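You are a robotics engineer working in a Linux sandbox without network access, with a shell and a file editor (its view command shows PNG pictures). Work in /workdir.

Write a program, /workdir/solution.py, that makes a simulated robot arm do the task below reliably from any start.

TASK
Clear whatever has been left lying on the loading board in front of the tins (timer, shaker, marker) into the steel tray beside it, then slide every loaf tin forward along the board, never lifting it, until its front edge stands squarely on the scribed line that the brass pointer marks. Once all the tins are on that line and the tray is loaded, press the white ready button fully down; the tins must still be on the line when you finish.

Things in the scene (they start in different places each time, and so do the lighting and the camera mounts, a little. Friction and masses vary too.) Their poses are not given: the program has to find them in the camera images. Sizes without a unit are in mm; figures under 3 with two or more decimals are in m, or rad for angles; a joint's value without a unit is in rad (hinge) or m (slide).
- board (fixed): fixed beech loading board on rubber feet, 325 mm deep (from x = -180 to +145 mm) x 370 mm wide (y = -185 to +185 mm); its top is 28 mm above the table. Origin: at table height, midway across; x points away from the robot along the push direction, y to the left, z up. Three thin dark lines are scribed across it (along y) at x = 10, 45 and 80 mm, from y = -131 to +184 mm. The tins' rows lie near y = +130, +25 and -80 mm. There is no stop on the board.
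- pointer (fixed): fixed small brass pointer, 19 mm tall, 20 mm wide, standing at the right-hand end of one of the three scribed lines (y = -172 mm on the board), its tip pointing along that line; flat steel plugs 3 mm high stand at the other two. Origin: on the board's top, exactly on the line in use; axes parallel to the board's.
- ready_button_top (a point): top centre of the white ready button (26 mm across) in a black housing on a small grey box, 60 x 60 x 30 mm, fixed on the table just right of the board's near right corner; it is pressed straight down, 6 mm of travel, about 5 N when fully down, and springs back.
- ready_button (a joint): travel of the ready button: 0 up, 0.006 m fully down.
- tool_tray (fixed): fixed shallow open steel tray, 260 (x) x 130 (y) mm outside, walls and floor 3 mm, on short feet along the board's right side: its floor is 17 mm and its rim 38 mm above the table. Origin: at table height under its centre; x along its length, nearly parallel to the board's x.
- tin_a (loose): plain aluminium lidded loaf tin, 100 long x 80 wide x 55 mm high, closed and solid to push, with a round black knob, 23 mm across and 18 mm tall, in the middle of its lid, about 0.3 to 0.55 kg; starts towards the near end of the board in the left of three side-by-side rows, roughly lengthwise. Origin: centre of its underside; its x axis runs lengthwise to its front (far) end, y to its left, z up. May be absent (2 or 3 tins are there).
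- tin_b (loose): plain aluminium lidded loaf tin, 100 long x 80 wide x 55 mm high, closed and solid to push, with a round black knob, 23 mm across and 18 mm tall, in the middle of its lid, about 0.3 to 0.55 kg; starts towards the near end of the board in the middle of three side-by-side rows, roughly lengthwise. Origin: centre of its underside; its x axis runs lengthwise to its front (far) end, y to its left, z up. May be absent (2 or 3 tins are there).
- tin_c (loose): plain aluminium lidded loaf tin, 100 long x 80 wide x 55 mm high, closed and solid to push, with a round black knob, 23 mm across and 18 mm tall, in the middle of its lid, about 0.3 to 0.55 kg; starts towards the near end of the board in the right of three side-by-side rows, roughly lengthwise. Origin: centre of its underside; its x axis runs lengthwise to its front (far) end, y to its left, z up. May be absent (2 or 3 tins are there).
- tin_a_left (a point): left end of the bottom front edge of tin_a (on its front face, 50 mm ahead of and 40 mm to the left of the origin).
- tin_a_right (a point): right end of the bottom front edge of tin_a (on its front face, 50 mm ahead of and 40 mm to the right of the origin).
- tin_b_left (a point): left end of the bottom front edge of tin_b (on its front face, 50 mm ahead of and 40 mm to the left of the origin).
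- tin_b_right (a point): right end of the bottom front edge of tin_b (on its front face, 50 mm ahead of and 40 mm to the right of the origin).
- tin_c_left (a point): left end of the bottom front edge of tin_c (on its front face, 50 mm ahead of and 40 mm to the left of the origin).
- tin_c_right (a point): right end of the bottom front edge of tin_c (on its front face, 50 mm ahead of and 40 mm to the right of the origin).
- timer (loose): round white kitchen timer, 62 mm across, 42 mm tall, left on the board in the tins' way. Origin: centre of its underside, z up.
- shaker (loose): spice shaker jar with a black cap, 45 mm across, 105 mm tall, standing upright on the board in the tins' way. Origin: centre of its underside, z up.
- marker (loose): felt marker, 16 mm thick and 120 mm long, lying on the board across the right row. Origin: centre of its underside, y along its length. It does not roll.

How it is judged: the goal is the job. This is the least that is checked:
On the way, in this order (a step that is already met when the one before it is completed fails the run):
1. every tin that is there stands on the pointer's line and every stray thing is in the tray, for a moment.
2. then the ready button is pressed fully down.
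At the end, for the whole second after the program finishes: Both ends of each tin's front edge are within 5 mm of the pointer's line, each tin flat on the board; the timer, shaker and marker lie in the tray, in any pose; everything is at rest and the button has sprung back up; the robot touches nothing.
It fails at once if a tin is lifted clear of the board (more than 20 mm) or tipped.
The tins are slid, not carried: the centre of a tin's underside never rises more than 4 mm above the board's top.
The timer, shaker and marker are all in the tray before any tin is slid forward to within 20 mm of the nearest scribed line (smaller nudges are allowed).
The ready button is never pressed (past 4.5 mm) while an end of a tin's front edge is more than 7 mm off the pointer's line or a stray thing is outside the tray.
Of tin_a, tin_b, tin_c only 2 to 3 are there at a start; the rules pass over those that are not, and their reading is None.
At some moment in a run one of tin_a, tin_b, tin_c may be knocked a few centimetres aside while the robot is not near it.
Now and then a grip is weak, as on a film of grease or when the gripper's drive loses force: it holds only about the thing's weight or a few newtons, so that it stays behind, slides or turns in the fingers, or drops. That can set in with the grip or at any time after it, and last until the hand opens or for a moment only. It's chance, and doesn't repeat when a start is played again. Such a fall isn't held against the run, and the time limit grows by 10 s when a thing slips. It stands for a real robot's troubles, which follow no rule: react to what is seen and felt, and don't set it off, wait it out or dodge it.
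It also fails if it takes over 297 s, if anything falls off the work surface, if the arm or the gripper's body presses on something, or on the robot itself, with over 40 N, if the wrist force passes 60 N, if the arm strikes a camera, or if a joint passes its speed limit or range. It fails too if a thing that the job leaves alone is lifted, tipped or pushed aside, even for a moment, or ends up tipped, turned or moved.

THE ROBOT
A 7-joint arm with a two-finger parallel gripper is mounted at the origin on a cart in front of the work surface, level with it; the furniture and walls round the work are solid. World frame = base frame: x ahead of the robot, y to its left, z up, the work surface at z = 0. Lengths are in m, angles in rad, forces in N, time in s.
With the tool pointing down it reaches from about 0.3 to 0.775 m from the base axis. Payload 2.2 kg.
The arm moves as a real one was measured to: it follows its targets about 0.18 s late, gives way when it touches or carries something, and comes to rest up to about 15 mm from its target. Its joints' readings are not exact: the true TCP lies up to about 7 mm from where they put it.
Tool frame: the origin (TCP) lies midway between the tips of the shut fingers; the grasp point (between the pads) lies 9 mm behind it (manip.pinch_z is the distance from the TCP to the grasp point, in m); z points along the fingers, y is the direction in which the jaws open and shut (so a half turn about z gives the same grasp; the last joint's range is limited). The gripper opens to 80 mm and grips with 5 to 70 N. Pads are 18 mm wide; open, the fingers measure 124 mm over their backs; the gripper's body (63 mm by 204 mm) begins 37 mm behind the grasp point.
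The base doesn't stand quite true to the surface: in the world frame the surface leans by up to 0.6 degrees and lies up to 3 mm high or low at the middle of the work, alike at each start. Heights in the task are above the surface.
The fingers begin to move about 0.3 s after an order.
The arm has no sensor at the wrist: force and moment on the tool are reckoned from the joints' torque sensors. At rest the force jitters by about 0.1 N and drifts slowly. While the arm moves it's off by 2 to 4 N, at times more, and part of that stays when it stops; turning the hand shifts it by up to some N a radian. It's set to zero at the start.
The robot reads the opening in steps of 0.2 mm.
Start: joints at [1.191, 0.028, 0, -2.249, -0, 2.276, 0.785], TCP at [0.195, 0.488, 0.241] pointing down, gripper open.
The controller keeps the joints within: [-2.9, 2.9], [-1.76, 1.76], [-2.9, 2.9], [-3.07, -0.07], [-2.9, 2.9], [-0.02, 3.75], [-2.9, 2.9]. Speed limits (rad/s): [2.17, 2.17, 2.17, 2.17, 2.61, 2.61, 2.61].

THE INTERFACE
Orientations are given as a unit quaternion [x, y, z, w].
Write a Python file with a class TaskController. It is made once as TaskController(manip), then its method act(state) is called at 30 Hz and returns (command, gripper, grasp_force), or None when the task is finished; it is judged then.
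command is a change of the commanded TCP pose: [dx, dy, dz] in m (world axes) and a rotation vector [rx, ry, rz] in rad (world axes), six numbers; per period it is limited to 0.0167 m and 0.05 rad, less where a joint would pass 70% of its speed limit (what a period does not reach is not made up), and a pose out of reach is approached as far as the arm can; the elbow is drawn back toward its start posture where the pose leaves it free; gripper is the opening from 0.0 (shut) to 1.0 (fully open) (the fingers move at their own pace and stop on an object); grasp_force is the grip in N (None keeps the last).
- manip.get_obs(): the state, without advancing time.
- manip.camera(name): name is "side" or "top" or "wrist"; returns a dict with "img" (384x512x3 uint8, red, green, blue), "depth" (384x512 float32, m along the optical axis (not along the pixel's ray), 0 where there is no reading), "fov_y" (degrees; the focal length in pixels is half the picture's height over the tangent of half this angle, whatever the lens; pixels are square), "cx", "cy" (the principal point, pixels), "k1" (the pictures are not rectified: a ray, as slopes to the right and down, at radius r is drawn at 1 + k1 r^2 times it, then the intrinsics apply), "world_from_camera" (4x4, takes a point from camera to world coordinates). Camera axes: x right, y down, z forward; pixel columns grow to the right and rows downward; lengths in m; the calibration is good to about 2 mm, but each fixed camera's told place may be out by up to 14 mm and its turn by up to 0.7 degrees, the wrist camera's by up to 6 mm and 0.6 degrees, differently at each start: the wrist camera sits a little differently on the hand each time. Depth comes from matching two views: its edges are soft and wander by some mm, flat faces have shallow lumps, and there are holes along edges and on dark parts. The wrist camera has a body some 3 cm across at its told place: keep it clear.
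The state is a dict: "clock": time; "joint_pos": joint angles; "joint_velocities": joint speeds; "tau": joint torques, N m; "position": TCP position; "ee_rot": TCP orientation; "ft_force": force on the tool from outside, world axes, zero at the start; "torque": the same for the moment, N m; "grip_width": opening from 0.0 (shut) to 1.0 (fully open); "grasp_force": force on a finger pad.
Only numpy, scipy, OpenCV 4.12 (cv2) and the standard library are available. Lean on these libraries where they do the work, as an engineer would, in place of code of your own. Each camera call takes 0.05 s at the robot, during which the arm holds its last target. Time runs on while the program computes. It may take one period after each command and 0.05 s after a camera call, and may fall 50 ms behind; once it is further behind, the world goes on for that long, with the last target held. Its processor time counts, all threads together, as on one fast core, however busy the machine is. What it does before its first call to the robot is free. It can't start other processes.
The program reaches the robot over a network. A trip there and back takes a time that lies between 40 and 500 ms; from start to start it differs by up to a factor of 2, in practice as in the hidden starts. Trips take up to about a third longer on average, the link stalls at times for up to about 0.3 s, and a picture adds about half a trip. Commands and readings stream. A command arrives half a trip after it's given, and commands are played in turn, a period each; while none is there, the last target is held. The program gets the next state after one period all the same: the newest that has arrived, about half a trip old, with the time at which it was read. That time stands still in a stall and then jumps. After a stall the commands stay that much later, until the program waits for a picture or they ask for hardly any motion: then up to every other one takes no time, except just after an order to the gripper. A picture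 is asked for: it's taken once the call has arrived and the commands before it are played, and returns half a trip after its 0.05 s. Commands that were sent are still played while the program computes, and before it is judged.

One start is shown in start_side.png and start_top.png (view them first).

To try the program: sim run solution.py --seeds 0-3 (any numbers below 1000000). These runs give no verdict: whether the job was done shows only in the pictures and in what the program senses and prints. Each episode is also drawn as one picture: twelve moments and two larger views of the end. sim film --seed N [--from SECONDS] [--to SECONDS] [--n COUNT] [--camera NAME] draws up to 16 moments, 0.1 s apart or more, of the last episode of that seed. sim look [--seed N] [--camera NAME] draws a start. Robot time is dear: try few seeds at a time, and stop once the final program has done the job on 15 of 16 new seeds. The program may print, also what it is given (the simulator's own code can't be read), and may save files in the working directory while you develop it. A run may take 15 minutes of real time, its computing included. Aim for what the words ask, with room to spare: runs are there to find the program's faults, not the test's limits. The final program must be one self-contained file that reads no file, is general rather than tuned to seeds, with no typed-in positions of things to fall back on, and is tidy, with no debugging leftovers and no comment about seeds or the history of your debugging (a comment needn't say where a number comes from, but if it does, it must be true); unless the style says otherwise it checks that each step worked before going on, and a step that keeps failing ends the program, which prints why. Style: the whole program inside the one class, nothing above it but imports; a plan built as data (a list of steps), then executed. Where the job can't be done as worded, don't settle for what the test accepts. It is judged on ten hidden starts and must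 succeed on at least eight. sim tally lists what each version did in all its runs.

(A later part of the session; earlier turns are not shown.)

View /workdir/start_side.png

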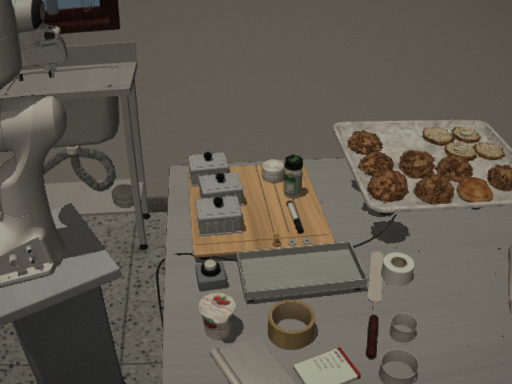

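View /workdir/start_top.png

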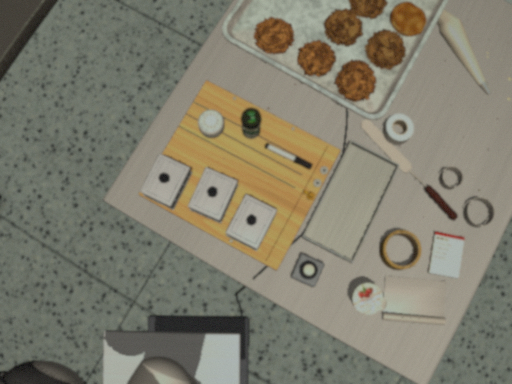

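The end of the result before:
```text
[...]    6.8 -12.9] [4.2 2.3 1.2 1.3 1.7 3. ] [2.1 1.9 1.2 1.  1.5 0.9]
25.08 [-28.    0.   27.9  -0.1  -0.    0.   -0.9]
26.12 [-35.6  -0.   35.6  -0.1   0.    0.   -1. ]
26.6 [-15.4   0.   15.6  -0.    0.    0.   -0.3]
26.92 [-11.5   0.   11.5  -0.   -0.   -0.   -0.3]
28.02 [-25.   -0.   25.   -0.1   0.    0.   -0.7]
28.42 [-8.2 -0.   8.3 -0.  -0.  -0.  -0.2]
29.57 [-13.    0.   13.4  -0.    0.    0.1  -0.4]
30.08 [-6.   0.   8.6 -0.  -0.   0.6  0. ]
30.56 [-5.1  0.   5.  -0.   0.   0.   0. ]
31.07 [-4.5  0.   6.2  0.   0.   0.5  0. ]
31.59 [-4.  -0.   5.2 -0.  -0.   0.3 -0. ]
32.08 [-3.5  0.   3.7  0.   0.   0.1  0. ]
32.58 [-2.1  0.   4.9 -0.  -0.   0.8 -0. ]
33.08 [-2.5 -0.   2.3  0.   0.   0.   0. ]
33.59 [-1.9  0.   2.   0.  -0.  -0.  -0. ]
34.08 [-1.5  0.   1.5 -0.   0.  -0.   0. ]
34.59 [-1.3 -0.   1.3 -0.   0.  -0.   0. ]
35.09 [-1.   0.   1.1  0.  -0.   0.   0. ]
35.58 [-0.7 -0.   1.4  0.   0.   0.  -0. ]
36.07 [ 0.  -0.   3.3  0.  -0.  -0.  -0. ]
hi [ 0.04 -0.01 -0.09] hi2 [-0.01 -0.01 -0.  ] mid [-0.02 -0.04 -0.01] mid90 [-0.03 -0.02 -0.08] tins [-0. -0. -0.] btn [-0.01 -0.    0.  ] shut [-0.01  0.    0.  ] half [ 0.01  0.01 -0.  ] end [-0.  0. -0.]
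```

```bash
cd /workdir; cat > solution.py <<'E'
from collections import deque
from types import SimpleNamespace

import cv2
import numpy as np
from scipy import ndimage
from scipy.spatial.transform import Rotation


class TaskController:
    """Clears the board into the tray, slides the tins to the line and presses the button.

    The plan is a list of steps. Each is a generator of arm commands that raises RuntimeError
    when its check fails. Lengths are in m and, unless said otherwise, in the board's frame with
    z = 0 on the board's top. Every wrist picture re-measures where that frame lies.
    """

    RATE = 30
    TRIES = 4

    # Sizes of the things.
    NEAR, FAR, HALF_WIDTH, BOARD_HEIGHT = -0.180, 0.145, 0.185, 0.028
    LINES = np.array([0.010, 0.045, 0.080])
    POINTER_Y, POINTER_HEIGHT = -0.172, 0.019
    ROWS = {"tin_a": 0.130, "tin_b": 0.025, "tin_c": -0.080}
    TIN_HALF = np.array([0.050, 0.040])
    LID, KNOB_TOP, KNOB_WIDTH = 0.055, 0.073, 0.023
    TRAY_HALF = np.array([0.130, 0.065])
    TRAY_FLOOR, TRAY_RIM = -0.011, 0.010
    BUTTON_WIDTH, BUTTON_TRAVEL = 0.026, 0.006
    # Ways a stray thing can rest: name, (length, width, height), fingertip depth below its top.
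    POSTURES = [("shaker", (0.045, 0.045, 0.105), 0.030),
                ("shaker", (0.105, 0.045, 0.045), 0.031),
                ("timer", (0.062, 0.062, 0.042), 0.026),
                ("timer", (0.062, 0.042, 0.062), 0.032),
                ("marker", (0.120, 0.016, 0.016), 0.0135)]
    # Preferred places, relative to the tray's centre.
    SLOTS = {"shaker": (0.088, 0.020), "timer": (-0.080, 0.0), "marker": (0.020, -0.022)}

    # The hand.
    MAX_OPENING, GRIP_FORCE = 0.080, 30.0
    PAD_HALF_WIDTH, PAD_HEIGHT = 0.009, 0.018
    CAMERA_OFFSET = np.array([0.065, 0.024, -0.092])  # tool frame
    CAMERA_TILT = np.radians(18)

    # Motion: mean speeds, heights of the fingertips and tolerances.
    FAST, CARRY, SLOW, TURN_RATE = 0.19, 0.10, 0.04, 0.8
    TRAVEL_HEIGHT, PUSH_HEIGHT = 0.15, 0.039
    CLEARANCE = 0.010
    ON_LINE, STILL_ON_LINE, IN_ROW = 0.0025, 0.0035, 0.013

    # The height map: corner, cell size and number of cells.
    MAP_CORNER, CELL, MAP_SHAPE = np.array([-0.32, -0.44]), 0.002, (340, 370)

    def __init__(self, manip):
        self.manip = manip
        self.plan = [
            ("find the board", self._find_board_from_above, ()),
            ("calibrate the wrist camera", self._calibrate_wrist_camera, ()),
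            ("survey the scene", self._survey_scene, ()),
            ("clear the shaker", self._clear, ("shaker",)),
            ("clear the timer", self._clear, ("timer",)),
            ("clear the marker", self._clear, ("marker",)),
            ("check that the board is clear", self._confirm_cleared, ()),
            ("slide tin_a", self._slide, ("tin_a",)),
            ("slide tin_b", self._slide, ("tin_b",)),
            ("slide tin_c", self._slide, ("tin_c",)),
            ("press the ready button", self._press_button, ()),
            ("check the tins", self._confirm_tins, ()),
        ]
        self.script = self._execute()
        self.state = None
        self.fresh = False                # whether the state is newer than the one before

        self.opening = self.MAX_OPENING
        self.target = None                # wanted x, y, z, yaw, pitch in the world
        self.trim = np.zeros(6)           # added to the target to cancel joint friction
        self.sent = None                  # position and rotation commanded so far
        self.trail = deque(maxlen=36)     # recent target positions
        self.heading = np.zeros(3)        # direction of the last move

        self.rays = {}
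        self.camera_shift = np.zeros(3)   # wrist camera's true place minus its told one
        self.frame = None                 # world from board
        self.top_frame = None             # the same as the top camera sees it
        self.tray_frame = None            # the same as seen from above the tray
        self.cells = self.MAP_CORNER + self.CELL * (np.indices(self.MAP_SHAPE).transpose(1, 2, 0) + 0.5)
        self.heights = np.full(self.MAP_SHAPE, -np.inf, np.float32)
        self.ground = None                # heights without the loose things
        self.line = None
        self.tray = None                  # x, y, yaw
        self.tins = {}                    # name: x, y, yaw
        self.strays = {}                  # name: thing as last seen outside the tray
        self.stowed = set()
        self.push_stop = None             # world TCP position that puts a tin on the line

    # ------------------------------------------------------------------ execution

    def act(self, state):
        self.fresh = self.state is None or state["clock"] > self.state["clock"]
        self.state = state
        if self.target is None:
            rotation = Rotation.from_quat(state["ee_rot"])
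            ahead = rotation.apply([1, 0, 0])
            self.target = np.r_[state["position"], np.arctan2(ahead[1], ahead[0]), 0.0]
            self.sent = (np.array(state["position"]), rotation)
        command = next(self.script, None)
        if command is None:
            return None
        return command, self.opening / self.MAX_OPENING, self.GRIP_FORCE

    def _execute(self):
        for title, step, arguments in self.plan:
            for attempt in range(1, self.TRIES + 1):
                try:
                    yield from step(*arguments)
                    break
                except RuntimeError as problem:
                    print(f"{self.state['clock']:.0f} s: {title}, try {attempt}: {problem}")
                    yield from self._back_away()
            else:
                print(f"Stopped: could not {title} in {self.TRIES} tries.")
                return
        print(f"Finished after {self.state['clock']:.0f} s.")

    @staticmethod
    def _require(condition, problem):
        if not condition:
            raise RuntimeError(problem)

    def _back_away(self):
        """Lets go, retreats from whatever the hand was moving into and rises."""
        if self.frame is None or self._tcp()[2] > self.TRAVEL_HEIGHT - 0.02:
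            yield from self._wait(0.3)
            return
        self.target[:3], self.trim[:3] = self.state["position"], 0.0
        self.trail.clear()
        width = self._width()
        if self.state["grasp_force"] > 0.5 or self.opening == 0.0:
            yield from self._set_jaws(min(width + 0.025, self.MAX_OPENING))
        else:
            yield from self._move(self._aim() - 0.012 * self.heading, speed=self.SLOW)
        yield from self._rise()

    # ------------------------------------------------------------------ steps: looking round

    def _find_board_from_above(self):
        self.opening = 0.0
        yield from self._wait(0.1)
        self.frame = self.top_frame = self._board_frame(self._picture("top"))

    def _calibrate_wrist_camera(self):
        """Finds the camera's true place on the hand from how it sees the shut fingertips."""
        yield from self._set_jaws(0.0)
        self.camera_shift = np.zeros(3)
        pictures = [self._picture("wrist") for _ in range(2)]
        tool = Rotation.from_quat(self.state["ee_rot"]).as_matrix()
        points = (np.vstack([p.points[p.valid] for p in pictures]) - self.state["position"]) @ tool
        x, y, z = points[np.all(np.abs(points - [0, 0, -0.015]) < [0.02, 0.025, 0.013], axis=1)].T
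        self._require(len(x) > 500, "the fingertips are not seen")
        behind = x < np.percentile(x, 85) - 0.003
        counts, edges = np.histogram(z[behind], np.arange(-0.028, -0.008, 0.001))
        ledge = behind & (np.abs(z - edges[counts.argmax()] - 0.0005) < 0.0015)  # top of the pads
        self._require(ledge.sum() > 50, "the top of the pads is not seen")
        middle, top = np.percentile(y[ledge], [3, 97]).mean(), np.median(z[ledge])
        face = (np.abs(y - middle) < 0.008) & (np.abs(z - top - 0.005) < 0.003)
        self._require(face.sum() > 50, "the side of the pads is not seen")
        shift = np.array([self.PAD_HALF_WIDTH - np.median(x[face]), -middle, -self.PAD_HEIGHT - top])
        self._require(np.abs(shift).max() < 0.010, "the fingertips are not where they should be")
        self.camera_shift = pictures[0].pose[:3, :3].T @ tool @ shift

    def _survey_scene(self):
        """Measures the board, tins, pointer and tray, and records what else is on the table."""
        yield from self._go_above_board()
        self.frame = self._board_frame((yield from self._still_picture()))
        self.tins = {}
        self.heights[:] = -np.inf
        board_view = yield from self._look()
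        self._require(len(board_view.tins) in (2, 3), f"{len(board_view.tins)} tins are seen")
        self.tins = dict(zip(self._name_tins(board_view.tins), board_view.tins))

        self.tray_frame = self.frame
        tray_view = yield from self._look_at_tray()
        self.tray = self._find_tray(tray_view)
        self.line = self._find_line(tray_view)
        self.ground = self._ground_map()
        self.strays = {thing.name: thing for thing in self._find_strays(board_view)}
        print(f"Line at {self.line * 1000:.0f} mm; {', '.join([*self.tins, *self.strays])} found.")

    def _search(self):
        """Looks the board and the tray over for stray things and sorts them into in and out."""
        yield from self._go_above_board()
        things = self._find_strays((yield from self._look()))
        things = [thing for thing in things if thing.centre[1] > -self.HALF_WIDTH]
        things += self._find_strays((yield from self._look_at_tray()))
        self.strays = {t.name: t for t in things if not self._in_tray(t)}
        self.stowed |= {t.name for t in things if self._in_tray(t)}
        self.stowed -= set(self.strays)

    # ------------------------------------------------------------------ steps: stray things

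    def _clear(self, name):
        if name not in self.strays and name not in self.stowed:
            yield from self._search()
        if name in self.stowed:
            return
        self._require(name in self.strays, f"the {name} is nowhere to be seen")
        thing = self.strays.pop(name)

        view = yield from self._look_from([*thing.centre, max(thing.top + 0.11, self.TRAVEL_HEIGHT)])
        near = [t for t in self._find_strays(view)
                if t.name == name and np.linalg.norm(t.centre - thing.centre) < 0.05]
        self._require(near, f"the {name} is not where it was")
        thing = near[0]
        self.heights[thing.cells] = self.ground[thing.cells]
        grasp = self._choose_grasp(thing)
        slot = self._choose_slot(thing)
        route = self._choose_route(thing, grasp, slot)

        self.opening = grasp.opening
        yield from self._approach(grasp.position, grasp.yaw, thing.depth + 0.012)
        yield from self._grip(thing.size[1], name)
        yield from self._carry(thing, route, grasp.position[2])
        yield from self._move(slot.position + [0, 0, 0.012], speed=self.CARRY, steer=True)
        yield from self._lower(slot.position)
        yield from self._set_jaws(slot.opening)
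        yield from self._rise()

        seen = [t for t in self._find_strays((yield from self._look_at_tray())) if t.name == name]
        self._require(seen and self._in_tray(seen[0]), f"the {name} is not seen in the tray")
        self.stowed.add(name)

    def _carry(self, thing, route, pick_height):
        """Lifts the thing and takes it along the route; sets it down if the grip gives way."""
        width = self._width()

        def slipping():
            return abs(self._width() - width) > 0.005 or self.state["grasp_force"] < self.GRIP_FORCE / 3

        for index, (position, yaw) in enumerate(route):
            if index == len(route) - 1:
                self.frame = self.tray_frame
            lost = yield from self._move(position, yaw, speed=self.CARRY if index else self.SLOW,
                                         steer=True, until=slipping, force_limit=30.0)
            if not lost and index == len(route) - 1:
                yield from self._settle(0.003)
            if not lost and index in (0, len(route) - 1):
                lost = (yield from self._sag(thing)) > 0.008
            if lost or slipping():
                if self._width() > width / 2:
                    yield from self._lower([*self._tcp()[:2], pick_height])
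                raise RuntimeError(f"the {thing.name} slipped in the grip")

    def _sag(self, thing):
        """How much lower than expected the held thing's top is, as the wrist camera sees it."""
        picture = yield from self._still_picture()
        points = (picture.points[picture.valid] - picture.pose[:3, 3]) @ picture.pose[:3, :3]
        mount = Rotation.from_euler("xz", [-self.CAMERA_TILT, np.pi / 2])
        x, y, z = (mount.apply(points + self.camera_shift) + self.CAMERA_OFFSET).T
        ahead = (x > 0.004) & (x < 0.030) & (np.abs(y) < 0.005) & (z > -0.045) & (z < 0.06)
        return np.percentile(z[ahead], 15) + thing.depth if ahead.sum() > 30 else np.inf

    def _confirm_cleared(self):
        for _ in range(len(self.SLOTS)):
            yield from self._go_above_board()
            for thing in self._find_strays((yield from self._look())):
                if thing.centre[1] > -self.HALF_WIDTH:
                    self.strays[thing.name] = thing
                    self.stowed.discard(thing.name)
            missing = [name for name in self.SLOTS if name not in self.stowed]
            if not missing:
                return
            yield from self._clear(missing[0])
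        raise RuntimeError("things keep turning up outside the tray")

    # ------------------------------------------------------------------ steps: tins and button

    def _slide(self, name):
        """Alternates measuring and moving until the tin stands on the line."""
        if name not in self.tins:
            return
        pushed_to = None
        for _ in range(6):
            yield from self._look_at_tin(name)
            x, y, yaw = self.tins[name]
            errors = self._line_errors(name)
            if pushed_to is not None:
                self._learn_push_stop(pushed_to, errors.mean())
                pushed_to = None
            if np.abs(errors).max() <= self.ON_LINE:
                return
            in_the_way = [other for other, pose in self.tins.items()
                          if other != name and pose[0] > x - 0.09 and errors.mean() < -0.02
                          and abs(pose[1] - self.ROWS[other]) > self.IN_ROW
                          and abs(pose[1] - self.ROWS[name]) < 0.095]
            crooked = abs(y - self.ROWS[name]) > self.IN_ROW or abs(yaw) > np.radians(15)
            if in_the_way:
                yield from self._drag(in_the_way[0])
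            elif crooked or errors.max() > self.ON_LINE or errors.mean() > -0.001:
                yield from self._drag(name)
            else:
                pushed_to = yield from self._push(name)
        raise RuntimeError(f"{name} does not come to rest on the line")

    def _push(self, name):
        """Pushes the tin from behind with both fingers, which squares it. Returns where the TCP stopped."""
        x, y, yaw = self.tins[name]
        length, half_width = 2 * self.TIN_HALF[0], self.TIN_HALF[1]
        rear = np.array([x, y]) - self.TIN_HALF[0] * np.array([np.cos(yaw), np.sin(yaw)])
        start = rear[0] - half_width * abs(np.sin(yaw)) - self.PAD_HALF_WIDTH - 0.018
        if self.push_stop is None:
            stop = self.line - length - self.PAD_HALF_WIDTH - 0.008
        else:
            stop = self._to_board(self.push_stop)[0]
        sideways = 0.1 * max(stop - rear[0], 0.0)
        end_y = np.clip(self.ROWS[name], rear[1] - sideways, rear[1] + sideways)

        self.opening = 0.050
        yield from self._approach([start, rear[1], self.PUSH_HEIGHT], 0.0, 0.045, tolerance=0.004)
        yield from self._move([stop - 0.007, end_y, self.PUSH_HEIGHT], speed=self.SLOW,
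                              steer=True, force_limit=22.0)
        yield from self._creep_to(stop)
        pushed_to = self.state["position"].copy()
        yield from self._move(self._aim() - [0.025, 0, 0], speed=self.SLOW)
        yield from self._rise()
        return pushed_to

    def _creep_to(self, stop):
        """Closes the last millimetres along the board in steps that cannot overshoot."""
        for _ in range(5):
            yield from self._wait_until_still()
            gap = stop - self._tcp()[0]
            if gap < 0.0009:
                return
            self._require(gap < 0.03, "the tin is stuck")
            step = 0.7 * gap if gap > 0.005 else gap
            yield from self._move(self._aim() + [step, 0, 0], speed=self.SLOW, force_limit=22.0)

    def _learn_push_stop(self, pushed_to, error):
        """Notes where the TCP has to stop, unless the tin has been moved since the push."""
        stop = pushed_to - error * self.frame[:3, 0]
        expected = self.line - 2 * self.TIN_HALF[0] - self.PAD_HALF_WIDTH
        if abs(self._to_board(stop)[0] - expected) < 0.010:
            self.push_stop = stop

    def _drag(self, name):
        """Slides a tin by its knob back into its row and, if it is near the line, onto it."""
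        view = yield from self._look_from([*self.tins[name][:2], 0.18])
        self._require(name in view.named, f"{name} is not where it was")
        x, y, yaw = self.tins[name]
        error = self._line_errors(name).mean()
        self.opening = 0.050
        yield from self._approach([x, y, self.LID + 0.004], yaw, 0.026)
        yield from self._grip(self.KNOB_WIDTH, f"knob of {name}")

        def slipping():
            return self._width() < self.KNOB_WIDTH - 0.006

        in_row = self._tcp() + [0, self.ROWS[name] - y, 0]
        on_line = in_row - [error if error > -0.045 else 0.0, 0, 0]
        self.trim[2] -= 0.003  # bear down, so that the tin stays on the board
        for position in (in_row, on_line):
            lost = yield from self._move(position, 0.0, speed=0.025, steer=True, until=slipping,
                                         force_limit=30.0, bear_down=True)
            self._require(not lost, f"the knob of {name} slipped in the grip")
        yield from self._settle(0.001, bear_down=True)
        self.tins[name] = np.array([x + on_line[0] - in_row[0], self.ROWS[name], 0.0])
        yield from self._set_jaws(0.055)
        yield from self._rise()

    def _line_errors(self, name):
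        """How far the two ends of the tin's front edge are beyond the line."""
        x, _, yaw = self.tins[name]
        ends = self.TIN_HALF[1] * np.sin(yaw) * np.array([-1, 1])
        return x + self.TIN_HALF[0] * np.cos(yaw) + ends - self.line

    def _confirm_tins(self):
        """Ends only after one picture has shown every tin on the line."""
        for _ in range(4):
            view = yield from self._look_at_tins(self.line - self.TIN_HALF[0])
            off = [name for name in self.tins if name not in view.named
                   or np.abs(self._line_errors(name)).max() > self.STILL_ON_LINE]
            if not off:
                print("Front edges from the line, mm:",
                      {name: (self._line_errors(name) * 1000).round(1).tolist() for name in self.tins})
                return
            print(f"{self.state['clock']:.0f} s: {off[0]} is off the line")
            yield from self._slide(off[0])
        raise RuntimeError("the tins do not stay on the line")

    def _press_button(self):
        yield from self._confirm_tins()
        self.opening = 0.0
        beside_corner = [self.NEAR + 0.02, -self.HALF_WIDTH - 0.045, self.TRAVEL_HEIGHT]
        button = self._find_button((yield from self._look_from(beside_corner)))
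        yield from self._move(button + [0, 0, 0.035])
        yield from self._move(button + [0, 0, 0.008], speed=self.SLOW, steer=True, force_limit=20.0)
        yield from self._settle(0.002)
        self._require(self._tins_unmoved(), "a tin has moved since it was measured")

        # The spring takes 5 N, so a good deal more than that means that the button is on its stop.
        rest = self.state["ft_force"][2]

        def force():
            return self.state["ft_force"][2] - rest

        yield from self._move(button - [0, 0, self.BUTTON_TRAVEL + 0.004], speed=0.02)
        for _ in range(7):
            yield from self._wait_until_still()
            if force() > 11.0:
                break
            yield from self._move(self._aim() - [0, 0, 0.003], speed=self.SLOW)
        reached, pressed = self._tcp() - button, force()
        yield from self._rise()
        print(f"Button pressed {-reached[2] * 1000:.1f} mm down with {pressed:.0f} N.")
        self._require(pressed > 11.0 and abs(reached[2] + self.BUTTON_TRAVEL) < 0.005
                      and np.linalg.norm(reached[:2]) < 0.008, "the button did not go down to its stop")

    # ------------------------------------------------------------------ planning round obstacles

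    def _obstacles(self, centre, radius, above):
        chosen = (self.heights > above) & (np.linalg.norm(self.cells - centre, axis=2) < radius)
        chosen[::2, ::2] = chosen[1::2, 1::2] = False
        return np.c_[self.cells[chosen], self.heights[chosen]]

    def _clearance(self, obstacles, position, yaw, opening, load=None):
        """Smallest gap between the obstacles and the hand, which comes straight down to the pose."""
        # Boxes: centre ahead and left of the TCP, half sizes, height of the underside above it.
        boxes = [(0, 0, 0.010, opening / 2 + 0.012, 0.0),      # fingertips
                 (0, 0, 0.012, opening / 2 + 0.023, 0.018),    # fingers
                 (0, 0, 0.032, 0.102, 0.046),                  # body
                 (0.057, -0.024, 0.027, 0.019, 0.072),         # camera
                 (0, 0, 0.055, 0.055, 0.110)]                  # wrist
        if load is not None:
            boxes.append((0, 0, load.size[0] / 2, load.size[1] / 2, load.depth - load.size[2]))
        boxes = np.array(boxes)[:, None]
        local = self._relative(obstacles[:, :2], [*position[:2], yaw])
        beside = np.linalg.norm(np.maximum(np.abs(local - boxes[..., :2]) - boxes[..., 2:4], 0), axis=2)
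        below = position[2] + boxes[..., 4] - obstacles[:, 2]
        return np.maximum(beside, below).min(initial=1.0)

    def _first_clear(self, options, obstacles, load, problem):
        """The cheapest option with full clearance or, failing that, the one with the most."""
        best, best_gap = None, 0.002
        for option in sorted(options, key=lambda o: o.cost):
            gap = self._clearance(obstacles, option.position, option.yaw, option.opening, load)
            if gap >= self.CLEARANCE:
                return option
            if gap > best_gap + 0.001:
                best, best_gap = option, gap
        self._require(best is not None, problem)
        return best

    def _choose_grasp(self, thing):
        length, width, height = thing.size
        if length == width:
            turns = [(yaw, abs(yaw)) for yaw in np.radians(np.arange(-75, 181, 15))]
        else:
            axes = [thing.yaw + k * np.pi for k in (-1, 0, 1)]
            turns = [(axis + skew, abs(axis) / 3 + 4 * abs(skew)) for axis in axes
                     for skew in np.radians([0, -15, 15, -30, 30]) if -1.45 < axis + skew < 3.2]
        # A thin thing may be taken off-centre: the nearer finger then slides it to the middle.
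        shifts = np.arange(-0.024, 0.025, 0.006) if width < 0.03 else [0.0]
        options = []
        for yaw, cost in turns:
            across = np.array([-np.sin(yaw), np.cos(yaw)])
            for shift in shifts:
                options.append(SimpleNamespace(
                    position=np.r_[thing.centre + shift * across, thing.top - thing.depth], yaw=yaw,
                    opening=min(width + 0.032 + 2 * abs(shift), self.MAX_OPENING),
                    cost=cost + 40 * abs(shift)))
        obstacles = self._obstacles(thing.centre, 0.16, thing.top - height + 0.005)
        return self._first_clear(options, obstacles, None, f"no room to grip the {thing.name}")

    def _choose_slot(self, thing):
        z = self.TRAY_FLOOR + thing.size[2] - thing.depth + 0.001
        opening = min(thing.size[1] + (0.012 if thing.size[1] < 0.03 else 0.024), self.MAX_OPENING)
        wanted = np.array(self.SLOTS[thing.name])
        room = self.TRAY_HALF - np.array(thing.size[:2]) / 2 - 0.010
        options = []
        for step in np.mgrid[-16:17, -6:7].reshape(2, -1).T * [0.012, 0.008]:
            if np.all(np.abs(wanted + step) <= room):
                xy = self.tray[:2] + self._turned(wanted + step, self.tray[2])
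                options += [SimpleNamespace(position=np.r_[xy, z], yaw=self.tray[2] + turn, opening=opening,
                                            cost=np.linalg.norm(step) + 0.05 * turn) for turn in (0, np.pi)]
        obstacles = self._obstacles(self.tray[:2], 0.22, self.TRAY_FLOOR + 0.007)
        return self._first_clear(options, obstacles, thing, f"no room in the tray for the {thing.name}")

    def _choose_route(self, thing, grasp, slot):
        """The lowest free way to the slot, straight or along a lane across the board."""
        start, end = grasp.position[:2], slot.position[:2]
        obstacles = self._obstacles((start + end) / 2, 0.40, self.TRAY_RIM / 2)
        lowest = max(thing.top - thing.size[2], self.TRAY_RIM) + 0.014 + thing.size[2] - thing.depth
        routes = [[(start, grasp.yaw), (end, slot.yaw)]]
        routes += [[(start, grasp.yaw), (np.array([x, start[1]]), grasp.yaw),
                    (np.array([x, end[1]]), slot.yaw), (end, slot.yaw)]
                   for x in sorted(np.arange(-0.02, 0.101, 0.02), key=lambda x: abs(x - start[0]))]
        for z in lowest + np.array([0, 0.01, 0.02, 0.035, 0.05, 0.075, 0.10, 0.13]):
            tall = obstacles[obstacles[:, 2] > z + thing.depth - thing.size[2] - self.CLEARANCE]
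            needed = min(self.CLEARANCE, *(
                self._clearance(tall, [*xy, z], yaw, thing.size[1], thing) - 0.001 for xy, yaw in routes[0]))
            for route in routes:
                poses = (pose for (a, yaw_a), (b, yaw_b) in zip(route, route[1:])
                         for pose in np.linspace([*a, z, yaw_a], [*b, z, yaw_b],
                                                 int(np.linalg.norm(b - a) / 0.015) + 3))
                if needed > 0.002 and all(
                        self._clearance(tall, p[:3], p[3], thing.size[1], thing) >= needed for p in poses):
                    return [(np.r_[xy, z], yaw) for xy, yaw in route]
        raise RuntimeError(f"no free way to the tray for the {thing.name}")

    # ------------------------------------------------------------------ motion

    def _to_board(self, points):
        return (points - self.frame[:3, 3]) @ self.frame[:3, :3]

    def _tcp(self):
        return self._to_board(self.state["position"])

    def _aim(self):
        return self._to_board(self.target[:3])

    def _width(self):
        return self.state["grip_width"] * self.MAX_OPENING

    @staticmethod
    def _hand_rotation(yaw, pitch):
        return Rotation.from_euler("xyz", [np.pi, -pitch, yaw])

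    def _command(self):
        """One period's change of the commanded pose, toward the trimmed target."""
        self.trail.append(self.target[:3].copy())
        position, rotation = self.sent
        wanted = Rotation.from_rotvec(self.trim[3:]) * self._hand_rotation(*self.target[3:])
        step, turn = self.target[:3] + self.trim[:3] - position, (wanted * rotation.inv()).as_rotvec()
        step *= 0.012 / max(np.linalg.norm(step), 0.012)
        turn *= 0.045 / max(np.linalg.norm(turn), 0.045)
        self.sent = (position + step, Rotation.from_rotvec(turn) * rotation)
        return np.r_[step, turn]

    def _correct(self, error, turning=False, bear_down=False):
        """Integrates the pose error into the trim. Bearing down, it never corrects upward."""
        if not self.fresh:
            return
        error = np.r_[error[:2], min(error[2], 0.0) if bear_down else error[2], np.zeros(3)]
        if not turning:
            actual = Rotation.from_quat(self.state["ee_rot"])
            error[3:] = (self._hand_rotation(*self.target[3:]) * actual.inv()).as_rotvec()
        error[:3] = np.clip(error[:3], -0.008, 0.008)
        limit = np.repeat([0.022, 0.05], 3)
        self.trim = np.clip(self.trim + 1.5 * error / self.RATE, -limit, limit)

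    def _move(self, position, yaw=None, pitch=0.0, speed=FAST, steer=False, until=None,
              force_limit=np.inf, bear_down=False):
        """Moves along a straight line. Returns True if until() stopped it on the way."""
        start, trim, force = self.target.copy(), self.trim.copy(), self.state["ft_force"]
        yaw = start[3] if yaw is None else yaw + np.arctan2(self.frame[1, 0], self.frame[0, 0])
        change = np.r_[self.frame[:3, :3] @ position + self.frame[:3, 3], yaw, pitch] - start
        distance, angle = np.linalg.norm(change[:3]), np.linalg.norm(change[3:])
        self.heading = change[:3] @ self.frame[:3, :3] / max(distance, 1e-6)
        seconds = max(distance / speed, angle / self.TURN_RATE, np.sqrt(4 * distance), 0.2)
        for share in (1 - np.cos(np.linspace(0, np.pi, int(seconds * self.RATE) + 2)[1:])) / 2:
            self.target = start + share * change
            if steer and self.trail:
                # The arm runs late, so its error is taken from the nearest recent target.
                errors = np.array(self.trail) - self.state["position"]
                self._correct(errors[np.linalg.norm(errors, axis=1).argmin()], angle > 0.03, bear_down)
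            elif speed == self.FAST:
                self.trim = trim * (1 - share)
            yield self._command()
            self._require(np.linalg.norm(self.state["ft_force"] - force) < force_limit,
                          "the hand has run into something")
            if until is not None and until():
                return True
        return False

    def _wait(self, seconds):
        for _ in range(int(seconds * self.RATE)):
            yield self._command()

    def _wait_until_still(self):
        yield from self._wait(0.4)
        recent = deque(maxlen=5)
        for _ in range(self.RATE):
            if self.fresh:
                recent.append(self.state["position"])
            if len(recent) == recent.maxlen and np.linalg.norm(recent[-1] - recent[0]) < 0.0004:
                return
            yield self._command()

    def _settle(self, tolerance, seconds=3.5, until=None, bear_down=False):
        """Works off the error that joint friction leaves. Returns what remains."""
        yield from self._wait(0.45)
        for _ in range(int(seconds * self.RATE)):
            error = self.target[:3] - self.state["position"]
            remaining = np.linalg.norm(error[:2] if bear_down else error)
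            if remaining < tolerance or (until is not None and until()):
                break
            self._correct(error, bear_down=bear_down)
            yield self._command()
        return remaining

    def _rise(self):
        x, y, z = self._aim()
        if z < self.TRAVEL_HEIGHT - 0.03:
            yield from self._move([x, y, self.TRAVEL_HEIGHT - 0.02], speed=self.CARRY, steer=True)

    def _approach(self, position, yaw, standoff, tolerance=0.002):
        """Comes down from above, lines up at the standoff height and lowers the fingers."""
        x, y, z = position
        yield from self._move([x, y, max(z + standoff + 0.02, self.TRAVEL_HEIGHT - 0.02)], yaw)
        yield from self._wait(0.3)
        yield from self._move([x, y, z + standoff], speed=0.07, steer=True, force_limit=22.0)
        remaining = yield from self._settle(tolerance)
        self._require(remaining < tolerance + 0.004, "the arm does not reach its target")
        yield from self._lower(position, tolerance)
        self._require(self._tcp()[2] < z + 0.006, "the fingers have landed on something")

    def _lower(self, position, tolerance=0.003):
        """Goes down slowly and stops early on touching something."""
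        rest = self.state["ft_force"][2]

        def touching():
            return self.state["ft_force"][2] - rest > 7.0

        if not (yield from self._move(position, speed=0.025, steer=True, until=touching)):
            yield from self._settle(tolerance, 1.5, touching)
        if touching():
            self.target[2] = self.state["position"][2]

    def _set_jaws(self, opening):
        """Orders an opening and waits until the fingers have reached it or stopped on something."""
        self.opening = opening
        before, recent = self._width(), deque(maxlen=6)
        for _ in range(2 * self.RATE):
            yield self._command()
            if self.fresh:
                recent.append(self._width())
            stopped = len(recent) == recent.maxlen and np.ptp(recent) < 0.0005
            if stopped and (abs(self._width() - before) > 0.003 or abs(self._width() - opening) < 0.002):
                return

    def _grip(self, width, name):
        yield from self._set_jaws(0.0)
        self._require(abs(self._width() - width) < 0.008,
                      f"the fingers closed to {self._width() * 1000:.0f} mm on the {name}")

    # ------------------------------------------------------------------ viewpoints

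    def _go_camera_down(self, camera_position, yaw):
        """Puts the wrist camera at the position, looking straight down."""
        self.opening = self.MAX_OPENING
        offset = self._hand_rotation(yaw, self.CAMERA_TILT).apply(self.CAMERA_OFFSET)
        yield from self._move(camera_position - offset, yaw, self.CAMERA_TILT)

    def _go_above_board(self):
        yield from self._go_camera_down(np.array([0.0, -0.01, 0.52]), np.pi / 2)

    def _look_at_tray(self):
        self.frame = self.tray_frame
        yield from self._go_camera_down(np.array([0.05, -self.HALF_WIDTH - 0.10, 0.38]), 0.0)
        view = yield from self._look()
        self.tray_frame = self.frame
        return view

    def _look_at_tins(self, x):
        """Looks at the front edges of tins whose centres are near x."""
        self.opening = self.MAX_OPENING
        return (yield from self._look_from([np.clip(x + 0.055, -0.07, 0.07), 0.045, 0.27]))

    def _look_at_tin(self, name):
        view = yield from self._look_at_tins(self.tins[name][0])
        if name not in view.named:
            yield from self._go_above_board()
            yield from self._look()
            view = yield from self._look_at_tins(self.tins[name][0])
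        self._require(name in view.named, f"{name} is not seen")

    def _look_from(self, position):
        yield from self._move(position, 0.0)
        return (yield from self._look())

    def _still_picture(self):
        yield from self._wait(0.35)
        return self._picture("wrist")

    def _look(self):
        """Takes a wrist picture and updates the board's frame, the height map and the tins."""
        view = yield from self._still_picture()
        view.valid &= np.linalg.norm(view.points - view.pose[:3, 3], axis=2) > 0.145  # not the fingers
        self._register(view)
        view.local = self._to_board(view.points)
        index = np.floor((view.local[view.valid & view.smooth, :2] - self.MAP_CORNER) / self.CELL).astype(int)
        inside = np.all((index >= 0) & (index < self.MAP_SHAPE), axis=1)
        heights = np.full(self.MAP_SHAPE, -np.inf, np.float32)
        np.maximum.at(heights, tuple(index[inside].T), view.local[view.valid & view.smooth, 2][inside])
        view.heights = np.where(np.isfinite(heights), heights, ndimage.grey_closing(heights, 3))
        self.heights = np.where(np.isfinite(view.heights), view.heights, self.heights)

        view.tins, view.named = self._find_tins(view), set()
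        for pose in view.tins if self.tins else []:
            if len(view.tins) == len(self.tins):
                name = list(self.tins)[sum(other[1] > pose[1] for other in view.tins)]
            else:
                name = min(self.tins, key=lambda n: abs(self.tins[n][1] - pose[1]))
            self.tins[name] = pose
            view.named.add(name)
        return view

    # ------------------------------------------------------------------ perception

    @staticmethod
    def _turned(xy, yaw):
        return xy @ np.array([[np.cos(yaw), np.sin(yaw)], [-np.sin(yaw), np.cos(yaw)]])

    def _relative(self, xy, pose):
        return self._turned(xy - pose[:2], -pose[2])

    def _within(self, xy, pose, half_size):
        return np.all(np.abs(self._relative(xy, pose)) <= half_size, axis=-1)

    def _on_board(self, xy, margin=0.0):
        half_size = np.array([(self.FAR - self.NEAR) / 2, self.HALF_WIDTH]) + margin
        return self._within(xy, [(self.NEAR + self.FAR) / 2, 0.0, 0.0], half_size)

    def _in_tray(self, thing):
        return self._within(thing.outline, self.tray, self.TRAY_HALF + 0.001).all()

    @staticmethod
    def _rectangle(xy):
        """Smallest rectangle round the points: centre, long side, short side and its long axis."""
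        centre, (a, b), angle = cv2.minAreaRect(xy.astype(np.float32))
        yaw = np.radians(angle) + (np.pi / 2 if a < b else 0.0)
        return np.array(centre), max(a, b), min(a, b), (yaw + np.pi / 2) % np.pi - np.pi / 2

    @staticmethod
    def _blobs(mask, min_count):
        """The mask's connected parts, largest first."""
        _, labels, stats, _ = cv2.connectedComponentsWithStats(mask.astype(np.uint8), connectivity=4)
        areas = stats[1:, cv2.CC_STAT_AREA]
        return [labels == k + 1 for k in np.argsort(-areas) if areas[k] >= min_count]

    @staticmethod
    def _morph(mask, operation, size):
        disc = cv2.getStructuringElement(cv2.MORPH_ELLIPSE, (size, size))
        return cv2.morphologyEx(mask.astype(np.uint8), operation, disc) > 0

    def _picture(self, name):
        """A picture with a world ray and a world point for each pixel."""
        shot = self.manip.camera(name)
        rows, columns = shot["depth"].shape
        focal = rows / 2 / np.tan(np.radians(shot["fov_y"]) / 2)
        matrix = np.array([[focal, 0, shot["cx"]], [0, focal, shot["cy"]], [0, 0, 1]])
        distortion = np.array([shot["k1"], 0, 0, 0])
        if name not in self.rays:
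            pixels = np.indices((rows, columns), float)[::-1].reshape(2, -1).T
            slopes = cv2.undistortPoints(pixels[:, None].copy(), matrix, distortion)
            self.rays[name] = np.dstack([slopes.reshape(rows, columns, 2), np.ones((rows, columns))])
        pose = np.array(shot["world_from_camera"])
        if name == "wrist":
            pose[:3, 3] += pose[:3, :3] @ self.camera_shift
        depth = cv2.medianBlur(shot["depth"], 3)
        rays = self.rays[name] @ pose[:3, :3].T
        hue, saturation, _ = cv2.split(cv2.cvtColor(shot["img"], cv2.COLOR_RGB2HSV))
        step = cv2.morphologyEx(depth, cv2.MORPH_GRADIENT, np.ones((3, 3), np.uint8))
        return SimpleNamespace(image=shot["img"], pose=pose, matrix=matrix, distortion=distortion, rays=rays,
                               points=pose[:3, 3] + rays * depth[..., None], valid=depth > 0,
                               smooth=step < 0.022 * depth, wood=(hue > 4) & (hue < 40) & (saturation > 75))

    def _on_level(self, picture, mask, z):
        """Where the rays of the masked pixels meet the level z."""
        origin, rays = self._to_board(picture.pose[:3, 3]), picture.rays[mask] @ self.frame[:3, :3]
        return origin[:2] + rays[:, :2] * (z - origin[2]) / rays[:, 2:]

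    @staticmethod
    def _level_frame(points):
        """A frame whose x-y plane is fitted to the points, outliers aside."""
        design, kept = np.c_[points[:, :2], np.ones(len(points))], np.ones(len(points), bool)
        for _ in range(4):
            plane = np.linalg.lstsq(design[kept], points[kept, 2], rcond=None)[0]
            misfit = np.abs(design @ plane - points[:, 2])
            kept = misfit <= 3 * np.median(misfit)
        frame = np.eye(4)
        frame[:3, :3], frame[2, 3] = Rotation.from_rotvec([plane[1], -plane[0], 0]).as_matrix(), plane[2]
        return frame

    @staticmethod
    def _planar_frame(x, y, yaw):
        frame = np.eye(4)
        frame[:3, :3], frame[:2, 3] = Rotation.from_euler("z", yaw).as_matrix(), (x, y)
        return frame

    def _board_frame(self, picture):
        """Finds the board, the largest wooden face at its height, in a picture that shows all of it."""
        low = picture.valid & (np.abs(picture.points[..., 2] - self.BOARD_HEIGHT) < 0.04)
        blobs = self._blobs(self._morph(picture.wood & low, cv2.MORPH_CLOSE, 5), 3000)
        self._require(blobs, "the board is not seen")
        wood = self._morph(blobs[0], cv2.MORPH_OPEN, 3)
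        self.frame = self._level_frame(picture.points[wood & low][::5])
        centre, width, depth, yaw = self._rectangle(self._on_level(picture, wood, 0.0))
        self._require(abs(width - 2 * self.HALF_WIDTH) < 0.02 and abs(depth - self.FAR + self.NEAR) < 0.02,
                      f"the board seems to be {width * 1000:.0f} x {depth * 1000:.0f} mm")
        yaw += np.pi / 2 if self._turned(centre, -yaw)[1] > 0 else -np.pi / 2
        return self.frame @ self._planar_frame(*centre, yaw) @ self._planar_frame(-(self.NEAR + self.FAR) / 2, 0, 0)

    def _register(self, view):
        """Refines the board's frame from as much of its face, lines and edges as the view shows."""
        local = self._to_board(view.points)
        face = view.valid & view.wood & self._on_board(local[..., :2], -0.008) & (np.abs(local[..., 2]) < 0.014)
        if face.sum() < 12000:
            return
        self.frame = self.frame @ self._level_frame(local[face][::7])
        red = view.image[..., 0].astype(np.float32)
        dark = red < 0.72 * cv2.morphologyEx(red, cv2.MORPH_CLOSE, np.ones((9, 9), np.uint8))
        level = view.valid & (np.abs(self._to_board(view.points)[..., 2]) < 0.002)
        lines = self._on_level(view, dark & self._morph(level, cv2.MORPH_ERODE, 5), 0.0)
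        lines = lines[(lines[:, 1] > -0.128) & (lines[:, 1] < 0.178)]
        edges = self._on_level(view, self._morph(view.wood, cv2.MORPH_GRADIENT, 3), 0.0)

        # Features: points, axis and the value they should have. An edge counts only if the
        # camera is on its inner side, where the board's side face is hidden.
        camera = self._to_board(view.pose[:3, 3])
        features = [(lines, 0, x) for x in self.LINES]
        features += [(edges[self._on_board(edges, 0.01)], axis, value) for axis, value in
                     ((0, self.FAR), (1, self.HALF_WIDTH), (1, -self.HALF_WIDTH))
                     if camera[axis] / value < 1.1]
        pose = np.zeros(3)
        for gate in (0.010, 0.005, 0.003, 0.002):
            design, misfit = [np.diag([1, 1, 0.3])], [np.zeros(3)]
            for points, axis, value in features:
                points = self._relative(points, pose)
                points = points[np.abs(points[:, axis] - value) < gate]
                lever = points[:, 0] if axis else -points[:, 1]
                design.append(np.c_[np.tile(np.eye(2)[axis], (len(points), 1)), lever])
                misfit.append(points[:, axis] - value)
            pose += np.linalg.lstsq(np.vstack(design), np.concatenate(misfit), rcond=None)[0]
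        self.frame = self.frame @ self._planar_frame(*pose)

    def _find_tins(self, view):
        """Poses of the tins: found by their knobs, then fitted to the outlines of their lids."""
        region = self._on_board(self.cells, 0.05)
        lids = self.cells[region & (np.abs(view.heights - self.LID) < 0.005)]
        knobs = self._morph(region & (np.abs(view.heights - self.KNOB_TOP) < 0.008), cv2.MORPH_CLOSE, 5)
        raised = self._morph(view.valid & (view.local[..., 2] > self.LID - 0.010), cv2.MORPH_CLOSE, 5)
        outline = self._on_level(view, self._morph(raised, cv2.MORPH_GRADIENT, 3), self.LID - 0.005)
        poses = []
        for knob in self._blobs(knobs, 40):
            centre, size, _, _ = self._rectangle(self.cells[knob])
            lid = lids[np.linalg.norm(lids - centre, axis=1) < 0.066]
            yaws = np.radians(np.arange(-90, 90, 3))
            covered = [self._within(lid, [*centre, yaw], self.TIN_HALF).sum() for yaw in yaws]
            if size > 0.035 or max(covered) * self.CELL ** 2 < 0.65 * 4 * self.TIN_HALF.prod():
                continue
            pose, growth = np.r_[centre, yaws[np.argmax(covered)]], 0.0
            for gate in (0.007, 0.005, 0.003, 0.003):
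                points = self._relative(outline, pose)
                beyond = np.abs(points) - self.TIN_HALF - growth
                design, misfit = [np.diag([1, 1, 0.05, 2])], [np.zeros(4)]
                for axis in (0, 1):
                    on_side = (np.abs(beyond[:, axis]) < gate) & (beyond[:, 1 - axis] < -0.007)
                    side = np.sign(points[on_side, axis])
                    lever = points[on_side, 0] if axis else -points[on_side, 1]
                    design.append(np.c_[np.tile(np.eye(2)[axis], (len(side), 1)), lever, side])
                    misfit.append(side * beyond[on_side, axis])
                dx, dy, turn, grow = np.linalg.lstsq(np.vstack(design), np.concatenate(misfit), rcond=None)[0]
                pose += np.r_[self._turned(np.array([dx, dy]), pose[2]), turn]
                growth += grow
            poses.append(pose)
        return sorted(poses, key=lambda pose: -pose[1])

    def _name_tins(self, poses):
        """Names for the tins, which come from left to right, after the rows they are in."""
        names = list(self.ROWS)
        if len(poses) == len(names):
            return names
        pairs = [names[:k] + names[k + 1:] for k in range(len(names))]
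        return min(pairs, key=lambda pair: sum(abs(self.ROWS[n] - p[1]) for n, p in zip(pair, poses)))

    def _tins_unmoved(self):
        """Whether the top camera sees each tin's black knob where the tin was last measured."""
        picture = self._picture("top")
        grey = cv2.cvtColor(picture.image, cv2.COLOR_RGB2GRAY).astype(np.float32)
        camera = np.linalg.inv(picture.pose) @ self.top_frame
        offsets = np.mgrid[-30:31, -30:31].transpose(1, 2, 0) * 0.001
        for pose in self.tins.values():
            points = np.c_[(offsets + pose[:2]).reshape(-1, 2), np.full(offsets[..., 0].size, self.KNOB_TOP)]
            pixels = cv2.projectPoints(points, cv2.Rodrigues(camera[:3, :3])[0], camera[:3, 3],
                                       picture.matrix, picture.distortion)[0]
            patch = cv2.remap(grey, pixels.reshape(offsets.shape).astype(np.float32), None, cv2.INTER_LINEAR)
            darkest = cv2.minMaxLoc(cv2.GaussianBlur(patch, (0, 0), 5))[2]
            if np.linalg.norm(offsets[darkest[::-1]]) > 0.009:
                return False
        return True

    def _find_tray(self, view):
        floor = (np.abs(view.heights - self.TRAY_FLOOR) < 0.005) & (self.cells[..., 1] < -self.HALF_WIDTH)
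        blobs = self._blobs(self._morph(floor, cv2.MORPH_OPEN, 5), 3000)
        self._require(blobs, "the tray is not seen")
        centre, length, width, yaw = self._rectangle(self.cells[blobs[0]])
        self._require(np.abs(np.array([length, width]) + 0.012 - 2 * self.TRAY_HALF).max() < 0.015,
                      f"the tray's floor seems to be {length * 1000:.0f} x {width * 1000:.0f} mm")
        return np.r_[centre, yaw]

    def _find_line(self, view):
        """The line at whose end something stands taller than a plug."""
        tops = []
        for x in self.LINES:
            spot = view.valid & (np.linalg.norm(view.local[..., :2] - [x, self.POINTER_Y], axis=2) < 0.009)
            self._require(spot.sum() > 30, "the end of a line is not seen")
            tops.append(np.percentile(view.local[spot, 2], 85))
        second, highest = np.sort(tops)[-2:]
        self._require(highest > second + 0.004, "the pointer cannot be told from the plugs")
        return self.LINES[np.argmax(tops)]

    def _find_button(self, view):
        """Top centre of the highest round face of the button's size, which must be white on black."""
        z = view.local[..., 2]
        region = (view.valid & view.smooth & (z > 0.005) & (z < 0.05)
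                  & self._within(view.local[..., :2], [self.NEAR + 0.02, -self.HALF_WIDTH - 0.06, 0], [0.07, 0.055]))
        self._require(region.sum() > 500, "the button is not seen")
        grey = view.image.mean(axis=2)
        for blob in self._blobs(self._morph(region & (z > np.percentile(z[region], 98) - 0.004), cv2.MORPH_CLOSE, 5), 300):
            centre, length, width, _ = self._rectangle(view.local[blob & region, :2])
            housing = self._morph(blob, cv2.MORPH_DILATE, 13) & ~self._morph(blob, cv2.MORPH_DILATE, 7)
            if (max(abs(length - self.BUTTON_WIDTH), abs(width - self.BUTTON_WIDTH)) < 0.006
                    and np.median(grey[blob]) > 1.5 * np.median(grey[housing])):
                return np.r_[centre, np.median(z[blob & region])]
        raise RuntimeError("the button is not seen")

    def _ground_map(self):
        """What the height map would be with nothing loose on it; infinite where nothing is sought."""
        near = self._on_board(self.cells, 0.08) | self._within(self.cells, self.tray, self.TRAY_HALF + 0.06)
        fixed = np.where(self._on_board(self.cells, 0.004), 0.0, self.heights)
        for pose in self.tins.values():
            fixed[self._within(self.cells, pose, self.TIN_HALF + 0.008)] = 0.0
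        fixed[self._within(self.cells, [self.line, self.POINTER_Y, 0], [0.010, 0.014])] = self.POINTER_HEIGHT
        fixed[self._within(self.cells, self.tray, self.TRAY_HALF)] = self.TRAY_RIM
        fixed[self._within(self.cells, self.tray, self.TRAY_HALF - 0.003)] = self.TRAY_FLOOR
        ground = ndimage.grey_dilation(fixed, 5)
        return np.where(near & np.isfinite(ground), ground, np.inf)

    def _find_strays(self, view):
        """The stray things in the view, tallest first, told apart by their sizes."""
        excess = view.heights - self.ground
        for pose in self.tins.values():
            excess[self._within(self.cells, pose, self.TIN_HALF + 0.005)] = 0.0
        things = {}
        for above, thinnest in ((0.080, 11), (0.026, 11), (0.008, 3)):
            mask = self._morph(self._morph(excess > above, cv2.MORPH_CLOSE, 3), cv2.MORPH_OPEN, thinnest)
            for blob in self._blobs(mask, 120):
                outline, seen = self.cells[blob], blob & np.isfinite(excess)
                centre, length, width, yaw = self._rectangle(outline)
                middle = seen & (np.linalg.norm(self.cells - centre, axis=2) < 0.02)
                middle = middle if middle.any() else seen
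                size = np.array([length + self.CELL, width + self.CELL, np.percentile(excess[middle], 85)])
                misfits = [np.linalg.norm((size - posture[1]) * [0.4, 1, 0.7]) for posture in self.POSTURES]
                name, shape, depth = self.POSTURES[np.argmin(misfits)]
                cells = self._morph(blob, cv2.MORPH_DILATE, 7) & np.isfinite(self.ground)
                excess[cells] = 0.0
                if min(misfits) < 0.022 and (name not in things or min(misfits) < things[name].misfit):
                    things[name] = SimpleNamespace(
                        name=name, size=shape, depth=depth, centre=centre, yaw=yaw, outline=outline, cells=cells,
                        top=np.percentile(view.heights[middle], 85), misfit=min(misfits))
        return list(things.values())
E
cat > devtail.py <<'E'


import pickle, os, time
_Base = TaskController
class TaskController(_Base):
    def __init__(s, m):
        s.shots=[]; s.log=[]; s.views=[]
        outer=s
        class M:
            pinch_z=m.pinch_z
            def camera(_, n):
                c=m.camera(n); outer.shots.append(dict(c,name=n,t=outer.state['clock'],frame=outer.frame,shift=outer.camera_shift,st=outer.state)); return c
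        super().__init__(M())
    def p(s,*a): print(f"  {s.state['clock']:.1f}",*a)
    def act(s, st):
        try: r=super().act(st)
        except Exception:
            import traceback; print(traceback.format_exc()); r=None
        s.log.append(dict(st,target=s.target.copy(),trim=s.trim.copy(),frame=s.frame,opening=s.opening))
        if r is None:
            tag=f"{s.shots[0]['world_from_camera'][0,3]*1e5:.0f}"
            pickle.dump(dict(shots=s.shots,log=s.log,heights=s.heights,ground=s.ground,line=s.line,tray=s.tray,top_frame=s.top_frame,tins=s.tins),open(f'd/r{tag}.pkl','wb')); print('dump',tag)
        return r
    def _calibrate_wrist_camera(s):
        yield from super()._calibrate_wrist_camera()
        s.p('shift(tool)',(Rotation.from_euler("xz",[-s.CAMERA_TILT,np.pi/2]).apply(s.camera_shift)*1e3).round(1))
    def _look(s):
        f=s.frame; v=yield from super()._look(); d=np.linalg.inv(f)@s.frame
        s.shots[-1]['reg']=s.frame; s.shots[-1]['tins']=v.tins
        if V: s.p('look',len(s.shots)-1,'dF',(d[:3,3]*1e3).round(1),np.degrees(Rotation.from_matrix(d[:3,:3]).as_rotvec()).round(2),'tins',[(t*[1e3,1e3,57.3]).round(1).tolist() for t in v.tins])
        return v
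    def _find_strays(s,v):
        r=super()._find_strays(v)
        if V: s.p('strays',[(t.name,(t.centre*1e3).round().tolist(),round(t.top*1e3,1),round(t.yaw*57.3),round(t.misfit*1e3)) for t in r])
        return r
    def _first_clear(s,o,ob,l,pr):
        r=super()._first_clear(o,ob,l,pr); s.p('slot' if l else 'grasp',(r.position*1e3).round(),round(r.yaw*57.3),round(r.opening*1e3),'gap',round(1e3*s._clearance(ob,r.position,r.yaw,r.opening,l))); return r
    def _choose_route(s,*a):
        t=time.process_time(); r=super()._choose_route(*a); s.p('route',[(p*1e3).round().tolist() for p,_ in r],round(time.process_time()-t,2)); return r
    def _sag(s,t):
        r=yield from super()._sag(t); s.p('sag',round(r*1e3,1),'w',round(s._width()*1e3,1),'gf',round(s.state['grasp_force'],1)); return r
    def _settle(s,*a,**k):
        t=s.state['clock']; r=yield from super()._settle(*a,**k)
        if V: s.p('settle',round(s.state['clock']-t,1),((s._tcp()-s._aim())*1e3).round(1))
        return r
    def _learn_push_stop(s,p,e):
        super()._learn_push_stop(p,e); s.p('after push err',round(e*1e3,1),'contact offset',round((s.line+e-s._to_board(p)[0])*1e3,1))
    def _drag(s,n):
        s.p('DRAG',n,(s.tins[n]*[1e3,1e3,57.3]).round(1)); yield from super()._drag(n)
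E
cat > mk.sh <<'E'
(cat solution.py; echo; echo "V=${1:-1}"; cat devtail.py; [ -n "$2" ] && cat $2) > dev.py
E
sh mk.sh; sim run dev.py --seeds 0
```

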